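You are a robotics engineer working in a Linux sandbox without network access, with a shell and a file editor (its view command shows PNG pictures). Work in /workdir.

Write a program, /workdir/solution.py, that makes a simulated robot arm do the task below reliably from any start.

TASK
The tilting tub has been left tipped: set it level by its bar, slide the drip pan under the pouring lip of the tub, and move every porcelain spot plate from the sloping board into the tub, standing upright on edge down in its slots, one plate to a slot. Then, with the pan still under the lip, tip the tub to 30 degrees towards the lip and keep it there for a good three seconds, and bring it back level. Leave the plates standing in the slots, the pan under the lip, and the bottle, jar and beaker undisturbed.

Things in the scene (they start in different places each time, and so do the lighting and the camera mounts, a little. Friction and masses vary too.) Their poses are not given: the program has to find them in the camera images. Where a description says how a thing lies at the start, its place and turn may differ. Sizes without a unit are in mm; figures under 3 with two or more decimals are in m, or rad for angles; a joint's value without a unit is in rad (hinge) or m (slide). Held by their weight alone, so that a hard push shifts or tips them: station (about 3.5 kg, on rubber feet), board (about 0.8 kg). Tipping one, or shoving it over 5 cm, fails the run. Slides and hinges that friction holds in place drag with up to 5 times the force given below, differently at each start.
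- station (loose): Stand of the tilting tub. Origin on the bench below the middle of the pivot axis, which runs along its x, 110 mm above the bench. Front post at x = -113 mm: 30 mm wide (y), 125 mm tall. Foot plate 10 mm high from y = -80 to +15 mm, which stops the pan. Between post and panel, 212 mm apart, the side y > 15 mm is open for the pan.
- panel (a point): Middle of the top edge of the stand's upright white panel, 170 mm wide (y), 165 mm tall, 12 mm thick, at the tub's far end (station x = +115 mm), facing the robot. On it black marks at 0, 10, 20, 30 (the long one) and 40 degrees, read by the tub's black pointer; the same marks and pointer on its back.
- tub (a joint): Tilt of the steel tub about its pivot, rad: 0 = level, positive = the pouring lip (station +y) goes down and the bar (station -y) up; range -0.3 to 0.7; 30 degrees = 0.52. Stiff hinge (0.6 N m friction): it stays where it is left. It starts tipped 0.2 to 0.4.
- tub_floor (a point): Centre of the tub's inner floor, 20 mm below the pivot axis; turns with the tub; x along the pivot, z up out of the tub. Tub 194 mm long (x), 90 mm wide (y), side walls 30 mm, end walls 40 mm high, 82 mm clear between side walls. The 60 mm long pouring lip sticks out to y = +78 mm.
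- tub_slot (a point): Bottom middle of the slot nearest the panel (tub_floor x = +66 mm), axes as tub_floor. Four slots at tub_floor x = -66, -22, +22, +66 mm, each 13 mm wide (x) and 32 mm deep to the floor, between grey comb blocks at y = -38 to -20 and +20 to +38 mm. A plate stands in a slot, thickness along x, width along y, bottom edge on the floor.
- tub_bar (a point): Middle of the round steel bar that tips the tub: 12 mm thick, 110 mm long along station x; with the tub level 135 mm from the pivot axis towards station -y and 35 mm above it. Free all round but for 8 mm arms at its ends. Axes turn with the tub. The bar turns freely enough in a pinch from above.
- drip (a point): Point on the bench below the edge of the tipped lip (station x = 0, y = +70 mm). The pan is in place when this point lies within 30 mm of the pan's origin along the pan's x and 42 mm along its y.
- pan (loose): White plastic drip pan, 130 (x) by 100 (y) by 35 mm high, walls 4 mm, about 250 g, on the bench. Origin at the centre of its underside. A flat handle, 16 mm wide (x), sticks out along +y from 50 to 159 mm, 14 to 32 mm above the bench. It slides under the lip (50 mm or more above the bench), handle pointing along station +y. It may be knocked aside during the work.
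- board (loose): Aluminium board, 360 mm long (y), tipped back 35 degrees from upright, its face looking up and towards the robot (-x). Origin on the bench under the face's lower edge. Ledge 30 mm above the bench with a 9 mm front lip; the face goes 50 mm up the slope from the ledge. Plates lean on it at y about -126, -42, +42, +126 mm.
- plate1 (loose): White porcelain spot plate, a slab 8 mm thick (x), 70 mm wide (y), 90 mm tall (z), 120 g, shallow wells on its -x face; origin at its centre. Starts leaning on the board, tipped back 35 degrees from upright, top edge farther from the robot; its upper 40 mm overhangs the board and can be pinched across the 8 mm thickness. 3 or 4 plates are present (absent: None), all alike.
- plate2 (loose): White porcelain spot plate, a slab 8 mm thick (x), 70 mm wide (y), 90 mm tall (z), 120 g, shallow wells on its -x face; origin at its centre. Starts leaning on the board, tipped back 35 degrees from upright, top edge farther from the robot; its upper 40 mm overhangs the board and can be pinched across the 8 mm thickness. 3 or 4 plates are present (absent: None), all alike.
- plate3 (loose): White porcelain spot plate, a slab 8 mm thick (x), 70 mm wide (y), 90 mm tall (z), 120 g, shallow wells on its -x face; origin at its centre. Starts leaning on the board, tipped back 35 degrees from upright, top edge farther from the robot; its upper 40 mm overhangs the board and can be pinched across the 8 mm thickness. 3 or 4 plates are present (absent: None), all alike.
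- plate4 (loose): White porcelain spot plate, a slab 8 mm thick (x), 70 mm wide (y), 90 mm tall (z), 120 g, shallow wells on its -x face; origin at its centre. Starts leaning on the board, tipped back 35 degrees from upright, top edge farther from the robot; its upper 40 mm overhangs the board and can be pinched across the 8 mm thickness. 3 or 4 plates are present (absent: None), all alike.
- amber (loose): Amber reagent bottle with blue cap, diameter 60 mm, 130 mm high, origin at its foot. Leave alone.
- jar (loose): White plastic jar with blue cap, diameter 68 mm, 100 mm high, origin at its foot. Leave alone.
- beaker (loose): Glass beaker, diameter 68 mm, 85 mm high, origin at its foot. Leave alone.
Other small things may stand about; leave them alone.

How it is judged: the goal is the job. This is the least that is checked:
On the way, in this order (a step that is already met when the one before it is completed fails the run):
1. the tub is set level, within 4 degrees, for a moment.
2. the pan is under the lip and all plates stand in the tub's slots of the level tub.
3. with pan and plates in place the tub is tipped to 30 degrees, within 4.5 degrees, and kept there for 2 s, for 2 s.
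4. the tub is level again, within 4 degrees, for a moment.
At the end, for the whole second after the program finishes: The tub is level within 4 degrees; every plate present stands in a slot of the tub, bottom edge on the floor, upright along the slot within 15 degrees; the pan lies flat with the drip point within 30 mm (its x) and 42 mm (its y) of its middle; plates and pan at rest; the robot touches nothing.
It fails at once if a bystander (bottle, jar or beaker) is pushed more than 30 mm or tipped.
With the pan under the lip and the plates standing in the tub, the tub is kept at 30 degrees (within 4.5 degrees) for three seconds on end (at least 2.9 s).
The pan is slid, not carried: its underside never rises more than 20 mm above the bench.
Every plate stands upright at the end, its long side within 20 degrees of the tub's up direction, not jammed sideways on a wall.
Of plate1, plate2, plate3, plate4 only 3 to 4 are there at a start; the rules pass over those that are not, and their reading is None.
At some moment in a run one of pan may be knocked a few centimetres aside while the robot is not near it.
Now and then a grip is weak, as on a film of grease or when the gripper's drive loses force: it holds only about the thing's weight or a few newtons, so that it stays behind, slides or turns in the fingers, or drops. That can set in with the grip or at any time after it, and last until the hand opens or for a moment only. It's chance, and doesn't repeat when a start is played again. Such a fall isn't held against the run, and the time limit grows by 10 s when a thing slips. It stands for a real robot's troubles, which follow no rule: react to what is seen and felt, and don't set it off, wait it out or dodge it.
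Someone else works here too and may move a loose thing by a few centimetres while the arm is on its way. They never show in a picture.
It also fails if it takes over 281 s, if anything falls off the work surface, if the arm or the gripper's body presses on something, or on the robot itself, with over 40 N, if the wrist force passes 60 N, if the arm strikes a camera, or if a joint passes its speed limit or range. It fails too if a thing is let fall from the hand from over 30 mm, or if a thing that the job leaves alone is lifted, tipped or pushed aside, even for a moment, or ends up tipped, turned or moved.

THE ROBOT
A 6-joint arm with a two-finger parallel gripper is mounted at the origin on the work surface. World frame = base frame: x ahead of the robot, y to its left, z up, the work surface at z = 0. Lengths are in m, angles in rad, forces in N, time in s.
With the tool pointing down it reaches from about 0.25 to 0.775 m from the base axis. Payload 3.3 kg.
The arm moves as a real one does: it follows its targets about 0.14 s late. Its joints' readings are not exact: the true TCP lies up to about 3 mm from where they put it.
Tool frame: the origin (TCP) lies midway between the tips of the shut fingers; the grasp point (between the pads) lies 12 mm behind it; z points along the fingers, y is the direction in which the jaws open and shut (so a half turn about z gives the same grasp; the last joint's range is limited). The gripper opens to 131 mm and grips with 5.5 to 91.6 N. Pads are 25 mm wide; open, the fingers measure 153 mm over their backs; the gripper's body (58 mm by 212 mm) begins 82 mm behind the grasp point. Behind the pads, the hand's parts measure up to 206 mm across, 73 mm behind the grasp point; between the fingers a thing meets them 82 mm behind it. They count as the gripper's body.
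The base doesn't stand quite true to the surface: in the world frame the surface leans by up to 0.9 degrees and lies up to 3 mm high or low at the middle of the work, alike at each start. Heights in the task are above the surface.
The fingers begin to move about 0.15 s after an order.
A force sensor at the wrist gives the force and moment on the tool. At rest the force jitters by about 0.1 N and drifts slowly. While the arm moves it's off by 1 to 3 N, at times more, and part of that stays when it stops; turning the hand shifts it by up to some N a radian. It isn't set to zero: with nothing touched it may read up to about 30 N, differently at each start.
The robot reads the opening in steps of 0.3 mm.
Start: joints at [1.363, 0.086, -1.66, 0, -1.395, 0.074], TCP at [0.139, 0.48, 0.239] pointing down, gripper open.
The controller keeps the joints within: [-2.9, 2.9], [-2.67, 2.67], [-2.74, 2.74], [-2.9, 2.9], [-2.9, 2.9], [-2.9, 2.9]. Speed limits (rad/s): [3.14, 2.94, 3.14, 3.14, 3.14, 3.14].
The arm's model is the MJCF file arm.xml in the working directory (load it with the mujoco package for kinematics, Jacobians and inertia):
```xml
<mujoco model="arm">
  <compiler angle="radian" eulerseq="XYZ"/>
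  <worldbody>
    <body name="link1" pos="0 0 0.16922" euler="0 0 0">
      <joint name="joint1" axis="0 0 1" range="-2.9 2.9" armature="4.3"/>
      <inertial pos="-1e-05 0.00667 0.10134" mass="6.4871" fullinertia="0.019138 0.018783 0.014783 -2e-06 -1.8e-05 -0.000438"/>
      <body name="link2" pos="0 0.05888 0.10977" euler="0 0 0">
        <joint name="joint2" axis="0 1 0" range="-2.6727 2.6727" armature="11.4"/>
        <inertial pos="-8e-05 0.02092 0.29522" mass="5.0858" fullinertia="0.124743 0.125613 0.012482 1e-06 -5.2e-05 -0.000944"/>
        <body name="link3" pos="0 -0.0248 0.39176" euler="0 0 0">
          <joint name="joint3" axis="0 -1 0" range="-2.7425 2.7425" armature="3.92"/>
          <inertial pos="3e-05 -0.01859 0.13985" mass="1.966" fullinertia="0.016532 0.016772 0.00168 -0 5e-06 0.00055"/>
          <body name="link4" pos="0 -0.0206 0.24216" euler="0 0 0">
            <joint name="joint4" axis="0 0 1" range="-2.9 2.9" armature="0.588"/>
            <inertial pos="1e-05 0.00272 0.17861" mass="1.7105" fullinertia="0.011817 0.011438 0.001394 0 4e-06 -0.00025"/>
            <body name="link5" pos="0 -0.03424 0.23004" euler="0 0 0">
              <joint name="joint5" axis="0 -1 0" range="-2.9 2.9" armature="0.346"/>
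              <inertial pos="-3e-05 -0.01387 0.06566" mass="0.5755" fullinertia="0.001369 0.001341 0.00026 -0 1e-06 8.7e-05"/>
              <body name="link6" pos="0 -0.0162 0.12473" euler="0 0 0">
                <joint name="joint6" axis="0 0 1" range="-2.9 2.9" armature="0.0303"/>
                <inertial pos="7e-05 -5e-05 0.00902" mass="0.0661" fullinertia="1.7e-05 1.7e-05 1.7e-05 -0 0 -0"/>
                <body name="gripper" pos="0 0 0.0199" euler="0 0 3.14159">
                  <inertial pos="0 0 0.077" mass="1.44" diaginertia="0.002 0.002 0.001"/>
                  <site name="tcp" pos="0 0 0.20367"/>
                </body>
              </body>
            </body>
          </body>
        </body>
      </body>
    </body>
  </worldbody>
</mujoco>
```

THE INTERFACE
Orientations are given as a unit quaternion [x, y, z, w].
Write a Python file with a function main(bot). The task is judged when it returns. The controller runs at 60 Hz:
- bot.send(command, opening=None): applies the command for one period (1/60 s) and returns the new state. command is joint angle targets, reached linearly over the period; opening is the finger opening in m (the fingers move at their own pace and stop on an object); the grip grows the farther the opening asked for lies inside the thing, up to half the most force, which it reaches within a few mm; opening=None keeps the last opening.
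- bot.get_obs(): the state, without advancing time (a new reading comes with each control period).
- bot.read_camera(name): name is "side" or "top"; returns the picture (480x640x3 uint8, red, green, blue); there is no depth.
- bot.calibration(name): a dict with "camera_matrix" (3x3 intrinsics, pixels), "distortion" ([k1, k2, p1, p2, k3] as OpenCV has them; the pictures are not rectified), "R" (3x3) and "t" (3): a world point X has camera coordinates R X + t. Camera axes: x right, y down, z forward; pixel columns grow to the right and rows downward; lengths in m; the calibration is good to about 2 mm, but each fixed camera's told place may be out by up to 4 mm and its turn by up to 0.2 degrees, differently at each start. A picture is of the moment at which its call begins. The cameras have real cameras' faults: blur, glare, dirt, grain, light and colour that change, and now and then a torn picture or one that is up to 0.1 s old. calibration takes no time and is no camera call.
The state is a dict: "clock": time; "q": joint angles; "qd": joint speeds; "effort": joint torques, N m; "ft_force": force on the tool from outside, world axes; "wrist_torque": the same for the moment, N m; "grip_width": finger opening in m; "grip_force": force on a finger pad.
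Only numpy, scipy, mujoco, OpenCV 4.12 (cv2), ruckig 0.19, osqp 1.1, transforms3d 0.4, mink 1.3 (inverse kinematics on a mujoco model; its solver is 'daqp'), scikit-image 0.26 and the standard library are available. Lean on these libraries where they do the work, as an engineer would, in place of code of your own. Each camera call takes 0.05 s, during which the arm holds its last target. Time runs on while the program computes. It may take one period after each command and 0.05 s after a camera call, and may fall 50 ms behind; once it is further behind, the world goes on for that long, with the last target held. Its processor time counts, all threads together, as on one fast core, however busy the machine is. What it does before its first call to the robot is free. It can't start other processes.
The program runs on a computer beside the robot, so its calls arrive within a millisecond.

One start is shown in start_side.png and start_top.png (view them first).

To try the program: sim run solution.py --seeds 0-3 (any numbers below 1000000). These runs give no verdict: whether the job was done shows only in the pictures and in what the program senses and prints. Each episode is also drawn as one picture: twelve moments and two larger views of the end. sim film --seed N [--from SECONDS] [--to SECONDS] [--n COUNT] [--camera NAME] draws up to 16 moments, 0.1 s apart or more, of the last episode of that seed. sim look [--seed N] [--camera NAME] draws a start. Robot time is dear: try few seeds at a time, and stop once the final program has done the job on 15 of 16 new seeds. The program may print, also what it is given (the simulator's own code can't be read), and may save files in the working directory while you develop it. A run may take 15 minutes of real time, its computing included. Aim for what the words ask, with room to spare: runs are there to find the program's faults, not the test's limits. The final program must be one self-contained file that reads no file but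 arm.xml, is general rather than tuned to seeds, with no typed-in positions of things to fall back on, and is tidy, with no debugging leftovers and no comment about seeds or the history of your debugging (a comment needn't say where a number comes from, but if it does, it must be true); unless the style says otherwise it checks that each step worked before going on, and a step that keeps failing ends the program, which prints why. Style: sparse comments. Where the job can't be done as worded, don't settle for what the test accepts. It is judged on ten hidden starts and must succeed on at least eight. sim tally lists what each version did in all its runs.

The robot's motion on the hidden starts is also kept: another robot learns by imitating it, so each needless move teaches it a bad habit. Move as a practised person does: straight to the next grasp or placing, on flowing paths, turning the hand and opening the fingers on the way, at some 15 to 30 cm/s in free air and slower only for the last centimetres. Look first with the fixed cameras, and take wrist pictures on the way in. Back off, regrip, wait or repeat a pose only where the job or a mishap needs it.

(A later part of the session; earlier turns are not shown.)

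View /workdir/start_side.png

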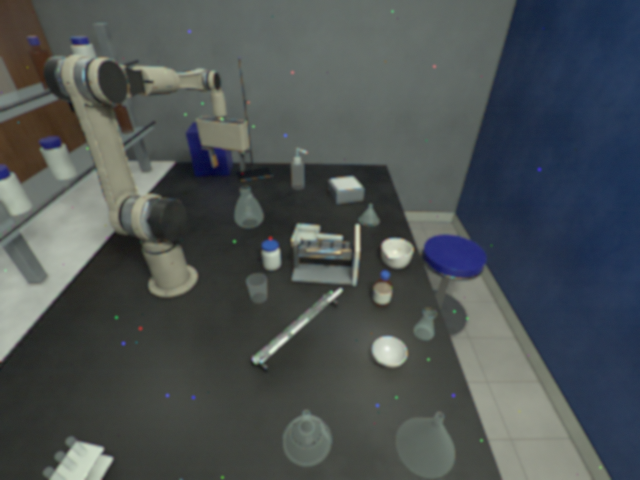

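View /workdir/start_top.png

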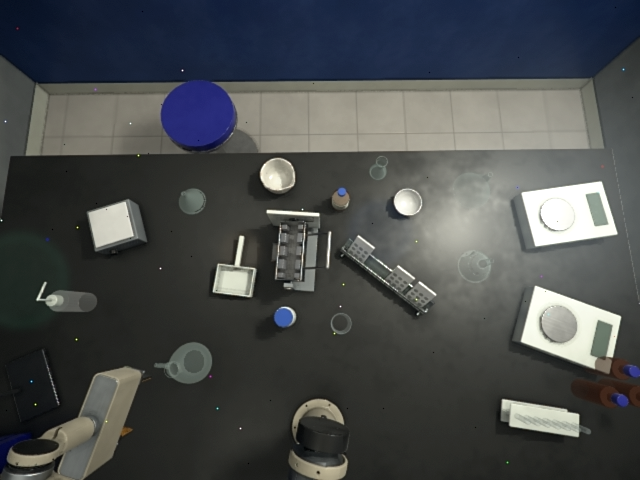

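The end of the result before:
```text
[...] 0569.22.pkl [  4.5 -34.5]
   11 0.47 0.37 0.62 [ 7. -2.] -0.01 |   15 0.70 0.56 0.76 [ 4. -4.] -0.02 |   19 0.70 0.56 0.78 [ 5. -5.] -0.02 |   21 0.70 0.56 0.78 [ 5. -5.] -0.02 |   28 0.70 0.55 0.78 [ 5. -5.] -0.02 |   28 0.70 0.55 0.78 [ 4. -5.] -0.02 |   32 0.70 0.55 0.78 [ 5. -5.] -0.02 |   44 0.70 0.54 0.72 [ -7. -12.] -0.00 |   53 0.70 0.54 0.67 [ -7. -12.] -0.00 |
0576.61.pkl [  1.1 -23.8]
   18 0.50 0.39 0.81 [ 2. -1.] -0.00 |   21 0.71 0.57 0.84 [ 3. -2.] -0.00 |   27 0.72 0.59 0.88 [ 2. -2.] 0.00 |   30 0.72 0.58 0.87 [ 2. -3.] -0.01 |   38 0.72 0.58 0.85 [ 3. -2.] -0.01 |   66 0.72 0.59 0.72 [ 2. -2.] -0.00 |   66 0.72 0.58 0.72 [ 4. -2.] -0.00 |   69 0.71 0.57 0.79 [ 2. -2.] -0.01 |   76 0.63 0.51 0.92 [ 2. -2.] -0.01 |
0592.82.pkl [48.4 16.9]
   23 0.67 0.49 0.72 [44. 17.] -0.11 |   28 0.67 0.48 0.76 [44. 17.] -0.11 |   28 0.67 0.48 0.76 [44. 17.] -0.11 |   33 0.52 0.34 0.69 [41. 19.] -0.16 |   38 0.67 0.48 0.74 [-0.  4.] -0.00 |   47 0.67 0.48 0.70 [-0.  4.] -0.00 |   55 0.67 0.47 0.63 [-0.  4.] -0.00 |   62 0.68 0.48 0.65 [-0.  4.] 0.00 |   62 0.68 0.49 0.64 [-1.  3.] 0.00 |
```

```bash
cd /workdir && sim run dev/try.py --seeds 24-27 2>&1 | cut -c1-230
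```

```text
seed 24: ran (68.53 s, 0.63 s of it while the program computed)
  peaks (forces smoothed over 0.04 s; joint_speed as a share of its limit): {'wrist_N': 21.03, 'joint_speed': 0.6}; upsets: ['station was moved 35 mm at 3.0 s', 'pan knocked at 44.7 s']
  printed:
      0.00 [0.527 0.139 0.001 0.332] [0.43  0.369 5.037] [ 0.445 -0.172 -0.549  0.127  0.041 -0.04  -0.124] [array([0.792, 0.075]), array([ 0.79 , -0.103]), array([0.537, 0.133]), array([ 0.367, -0.341]), array([0.334, 0.089]), ar
      3.19 the station has been moved (side) [0.496 0.123 0.001 0.332]
      5.61   press [-0.3  0.7  0.8  0.3  1.   0.6  0.1  0.1  7.8  8.1  7.8  8.3  8.4  8.6  8.7  8.5  8.6  8.3  8.2] [ 0.083 -1.826 -0.295]
      5.81   slide [-0.065  0.246 -1.247] [0.018, 0.018, np.float64(0.010930876307025744)]
      9.38   pan miss [-2.698 -0.088] -0.024101321622254313 0.6608695652173913 0.55073655
      9.38   camera offset [ 0.861 -2.557]
     11.88   pan miss [-2.51   3.509] -0.0028397558292869093 0.782608695652174 0.520812
     11.88   camera offset [2.509 0.062]
     15.36   station [-0.809  2.167  3.756 17.55 ] 0.7623707
     15.89   plate [-1.468 -0.012 -0.076] 45.78472137451172 0.007905 [ 0.27   0.142 -1.606]
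     20.43   insert [0. 0.] -1.273502436144519 -1.7628952672786662 [-3.114  1.554 22.099]
     23.29   station [ 0.1   -0.021 -1.568 22.369] 0.7567472
     23.29   standing 0.57496655 [1.016 1.755]
     23.29   camera offset [-0.61  -0.002]
     23.82   plate [-1.048  0.33   0.263] 45.783671736717224 0.007905 [ 0.362 -0.118 -1.525]
     28.11   insert [0. 0.] -1.1404956925681609 -2.391865663765085 [-3.165  1.655 21.118]
     31.18   station [ 0.227  0.132 -0.451 13.053] 0.75646114
     31.18   standing 0.6741191 [ 0.557 -2.781]
     31.18   camera offset [-0.334 -0.001]
     31.71   plate [-1.221  0.137  0.124] 45.79720437526703 0.007905 [-0.162 -0.245 -1.176]
     36.26   insert [0. 0.] -1.4231585387164403 -2.845601846377042 [-2.943  1.54  19.128]
     39.62   station [ 0.081  0.092 -0.302  7.785] 0.7677941
     39.62   standing 0.7053459 [ 0.327 -0.116]
     39.62   camera offset [-0.196 -0.001]
     40.16   plate [-1.312 -0.146  0.098] 45.796199440956116 0.007905 [ 0.544 -0.591 -1.359]
     45.48   insert [0. 0.] -1.5031660928870316 -5.274549521039007 [-2.318  1.421 16.925]
     47.08 the pan has been moved [0.439 0.226 0.153] [-0.059  0.103  0.15 ]
     47.08   slide [-0.059  0.103  0.15 ] [0.018, 0.018, np.float64(0.010930876307025786)]
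     50.81   pan miss [ 0.764 -0.671] -0.012386320748448282 0.782608695652174 0.76279944
     50.81   camera offset [-0.755 -0.117]
     52.52   pan miss [-2.534 -0.681] 0.00027123973997900466 0.782608695652174 0.8194607
     52.52   camera offset [2.534 0.036]
     56.52   bar [-0.088 -6.595 -0.929] [ 0.05  -2.538  0.108]
     59.09   tilts {np.float64(0.52), np.float64(0.54)} [(array([0.529]), np.float32(0.6431615)), (array([0.526]), np.float32(0.60059315))] 0.13636363636363635
     66.76   station [-0.36  -0.241 -6.185 10.117] 0.7543185
     66.76   stock [ 0.499  0.123 -0.004  0.   ] [1, 1, 1, 1] [-0.001  0.079  0.018]
     66.76 Done: 4 plates stand in the level tub, poured over the pan.
    data/run_1799220878.23.pkl
seed 25: ran (60.77 s, 0.55 s of it while the program computed)
  peaks (forces smoothed over 0.04 s; joint_speed as a share of its limit): {'wrist_N': 17.77, 'joint_speed': 0.61}
  printed:
      0.00 [ 0.593  0.04  -0.041  0.209] [0.401 0.286 4.611] [ 0.43  -0.264 -0.762  0.126  0.04  -0.045 -0.123] [array([ 0.785, -0.093]), array([0.328, 0.135])]
      5.15   press [-0.6 -1.2 -0.2  0.2 -0.2  0.3  0.1  3.7  7.1  7.2  7.5  7.2  7.5  7.4  7.3] [ 0.045 -1.327 -0.14 ]
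      5.35   slide [-0.202  0.238 -1.63 ] [0.018, 0.018, np.float64(0.0033185822861852704)]
      8.77   pan miss [0.978 0.01 ] -0.005155688763028188 0.5478260869565217 0.8185198
      8.77   camera offset [0.098 0.973]
     11.70   pan miss [-2.871  3.072] -0.015322775882364019 0.782608695652174 0.7814636
     11.70   camera offset [ 2.869 -0.105]
     15.28   station [-0.064  0.271  1.158 -3.366] 0.7105968
     15.82   plate [-1.467 -0.026 -0.15 ] 45.76900899410248 0.007905 [ 0.03   0.016 -1.152]
     20.00   insert [0. 0.] -0.38161456535137916 -2.357996551859629 [-2.411  1.847 18.63 ]
     22.92   station [ 0.158  0.022  2.845 -3.75 ] 0.7312145
     22.92   standing 0.70282024 [ 1.178 -3.451]
     22.92   camera offset [-0.706  0.026]
     23.45   plate [-1.045  0.467  0.207] 45.78002393245697 0.007905 [ 0.628  0.076 -1.473]
     27.80   insert [0. 0.] -0.49472764109628753 -4.893243264406569 [-2.562  1.951 17.696]
     31.00   station [ 0.273  0.108 -2.038 -7.538] 0.74030083
     31.00   standing 0.6844617 [ 0.759 -1.544]
     31.00   camera offset [-0.455  0.018]
     31.53   plate [-1.192  0.296  0.127] 45.77395856380463 0.007905 [ 0.18   0.054 -1.147]
     36.30   insert [0. 0.] -0.6403615957695508 -6.698778921450118 [-2.222  1.793 16.039]
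     39.83   station [  0.174   0.266   1.122 -19.448] 0.7681644
     39.83   standing 0.69573903 [-0.013 -3.346]
     39.83   camera offset [ 0.008 -0.   ]
     40.37   plate [-1.475 -0.066 -0.07 ] 45.785338282585144 0.007905 [-0.055 -0.089 -1.164]
     45.48   insert [0. 0.] -0.7452777089000107 -11.714860062052775 [-2.297  1.902 14.303]
     48.70   bar [-0.222  0.768  0.299] [0.103 0.005 0.069]
     51.28   tilts {np.float64(0.52), np.float64(0.54)} [(array([0.53]), np.float32(0.7851169)), (array([0.533]), np.float32(0.78524894))] 0.22727272727272727
     59.03   station [-0.429 -0.436 -7.827 22.987] 0.79688203
     59.03   stock [ 0.595  0.041 -0.046  0.   ] [1, 1, 1, 1] [-0.004  0.082 -0.006]
     59.03 Done: 4 plates stand in the level tub, poured over the pan.
    data/run_1799220872.63.pkl
seed 26: ran (67.68 s, 0.6 s of it while the program computed)
  peaks (forces smoothed over 0.04 s; joint_speed as a share of its limit): {'wrist_N': 19.47, 'joint_speed': 0.54}; upsets: ['pan knocked at 16.7 s']
  printed:
      0.00 [0.536 0.105 0.06  0.365] [0.428 0.38  4.809] [ 0.412 -0.265 -0.614  0.128  0.041 -0.044 -0.125] [array([ 0.802, -0.084]), array([0.366, 0.171])]
      5.29   press [-0.3 -1.  -0.8  0.5 -0.7 -0.2 -0.1  7.3  7.6  7.6  8.2  8.3  8.9  8.6  8.7  8.5  8.7  8.6  8.3  8.3] [ 0.265 -2.325  0.08 ]
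      5.49   slide [-0.091  0.281 -1.534] [0.018, np.float64(0.007532270663785964), np.float64(0.01093087630702573)]
      9.06   pan miss [ 1.282 -0.064] -0.01856367366614542 0.6086956521739131 0.8649472
      9.06   camera offset [-0.124  1.276]
     11.81   pan miss [-1.488  2.787] -0.02077869787266355 0.782608695652174 0.8249749
     11.81   camera offset [1.484 0.117]
     15.56   station [-0.394  0.601 -1.952 -2.936] 0.7432642
     16.09   plate [-1.398  0.001 -0.083] 45.796287059783936 0.007905 [ 0.095  0.046 -1.436]
     20.44   insert [0. 0.] -2.1840276914607823 6.881459791891353 [-3.051  1.221 20.377]
     23.52   station [-0.018 -0.184  1.698 -2.134] 0.69373596
     23.52 the pan has been moved [0.577 0.175 0.055] [ 0.044  0.066 -0.005]
     23.52   standing 0.7041384 [-1.428 -2.3  ]
     23.52   camera offset [0.855 0.051]
     24.06   plate [-1.936 -0.535 -0.444] 45.78528642654419 0.007905 [ 0.085 -0.062 -1.057]
     28.68   insert [0. 0.] -2.4385339386059357 8.91993291545603 [-2.548  1.124 19.386]
     32.04   station [  0.105   0.307  -0.663 -14.135] 0.7771059
     32.04   standing 0.698961 [-0.031  0.079]
     32.04   camera offset [0.019 0.001]
     32.58   plate [-1.429  0.003 -0.093] 45.7883495092392 0.007905 [-0.324 -0.426 -0.91 ]
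     37.59   insert [0. 0.] -2.35197280641386 8.081738860272289 [-2.836  1.068 17.735]
     41.29   station [ 0.039  0.036 -0.255 -5.849] 0.7780615
     41.29   standing 0.64037055 [-1.839  1.018]
     41.29   camera offset [1.102 0.065]
     41.83   plate [-2.232 -1.095 -0.605] 45.7934296131134 0.007905 [-0.149 -0.317 -1.141]
     47.21   insert [0. 0.] -2.718826512908057 11.686333281255116 [-1.864  0.364 15.429]
     47.71   slide [ 0.044  0.066 -0.004] [0.018, np.float64(0.00523535889150386), np.float64(0.0)]
     50.54   pan miss [ 1.858 -0.455] -0.020094584928529516 0.782608695652174 0.81976664
     50.54   camera offset [-1.855 -0.102]
     51.76   pan miss [-2.785  0.235] -0.007900599334878591 0.782608695652174 0.78172445
     51.76   camera offset [2.777 0.222]
     55.76   bar [ 0.397  0.304 -0.061] [ 0.116 -0.56   0.055]
     58.21   tilts {np.float64(0.52), np.float64(0.54)} [(array([0.523]), np.float32(0.87443)), (array([0.523]), np.float32(0.8737633))] 0.2
     65.89   station [ 0.032 -1.328 -3.207 19.614] 0.76628083
     65.89   stock [0.54  0.106 0.056 0.   ] [1, 1, 1, 1] [-0.001  0.081  0.016]
     65.89 Done: 4 plates stand in the level tub, poured over the pan.
    data/run_1799220881.46.pkl
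seed 27: ran (53.27 s, 0.63 s of it while the program computed)
  peaks (forces smoothed over 0.04 s; joint_speed as a share of its limit): {'wrist_N': 19.91, 'joint_speed': 0.61}; upsets: ['station was moved 32 mm at 2.9 s']
  printed:
      0.00 [ 0.534  0.111 -0.052  0.39 ] [0.508 0.404 4.56 ] [ 0.483 -0.219 -0.51   0.122 -0.044 -0.128] [array([ 0.806, -0.065]), array([0.352, 0.127])]
      3.27 the station has been moved (side) [ 0.508  0.13  -0.052  0.39 ]
      5.84   press [ 0.3  0.6  0.9  0.7  0.7  0.7  0.2  3.6 10.1 10.3 10.6 11.7 11.  11.3 11.4 11.  11.2 10.5 10.9 10.5 10.3] [-0.185 -1.233  0.072]
      6.04   slide [-0.014  0.274 -1.672] [0.018, 0.018, np.float64(0.010930876307025703)]
      9.56   pan miss [3.216 0.119] -0.01589500427835633 0.4608695652173913 0.71591234
      9.56   camera offset [0.491 3.178]
     12.26   pan miss [ 2.475 -2.4  ] -0.013318175478201959 0.782608695652174 0.77928615
     12.26   camera offset [-2.473  0.091]
     15.93   station [ 0.055  0.307 -0.567 25.106] 0.75984806
     16.46   plate [-1.468 -0.022 -0.138] 45.76332449913025 0.007905 [ 0.394  0.194 -1.494]
     20.74   insert [0. 0.] -0.37691743840717606 -5.568993351253004 [-2.992  1.517 21.622]
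     24.04   station [ 0.092 -0.3    0.295 29.355] 0.72217166
     24.04   standing 0.66986644 [ 0.344 -0.822]
     24.04   camera offset [-0.206  0.011]
     24.57   plate [-1.326  0.079  0.023] 45.769933462142944 0.007905 [ 0.268 -0.244 -1.204]
     29.18   insert [0. 0.] -0.5635646361931979 -13.552989556230795 [-2.927  1.864 20.122]
     32.71   station [ 0.058 -0.097  0.623 28.504] 0.7298213
     32.71   standing 0.54967606 [ 0.183 -0.114]
     32.71   camera offset [-0.11   0.006]
     33.24   plate [-1.401 -0.023 -0.037] 45.780712366104126 0.007905 [-0.075 -0.113 -1.148]
     38.11   insert [0. 0.] -0.621458799350133 -12.219212412467712 [-2.231  1.333 18.662]
     41.23   bar [-0.452  2.653 -0.674] [0.131 0.058 0.086]
     43.81   tilts {np.float64(0.52), np.float64(0.54)} [(array([0.555]), np.float32(0.8226564)), (array([0.547]), np.float32(0.8234819))] 0.13636363636363635
     51.51   station [-0.189  0.297 -5.431 14.404] 0.7355682
     51.51   stock [ 0.505  0.133 -0.057  0.   ] [1, 1, 1, 0] [0.003 0.076 0.007]
     51.51 Done: 3 plates stand in the level tub, poured over the pan.
    data/run_1799220864.30.pkl
seed 24 drawn, picture: /workdir/pics/film_67_24.png
seed 25 drawn, picture: /workdir/pics/film_67_25.png
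seed 26 drawn, picture: /workdir/pics/film_67_26.png
seed 27 drawn, picture: /workdir/pics/film_67_27.png
4 run
```

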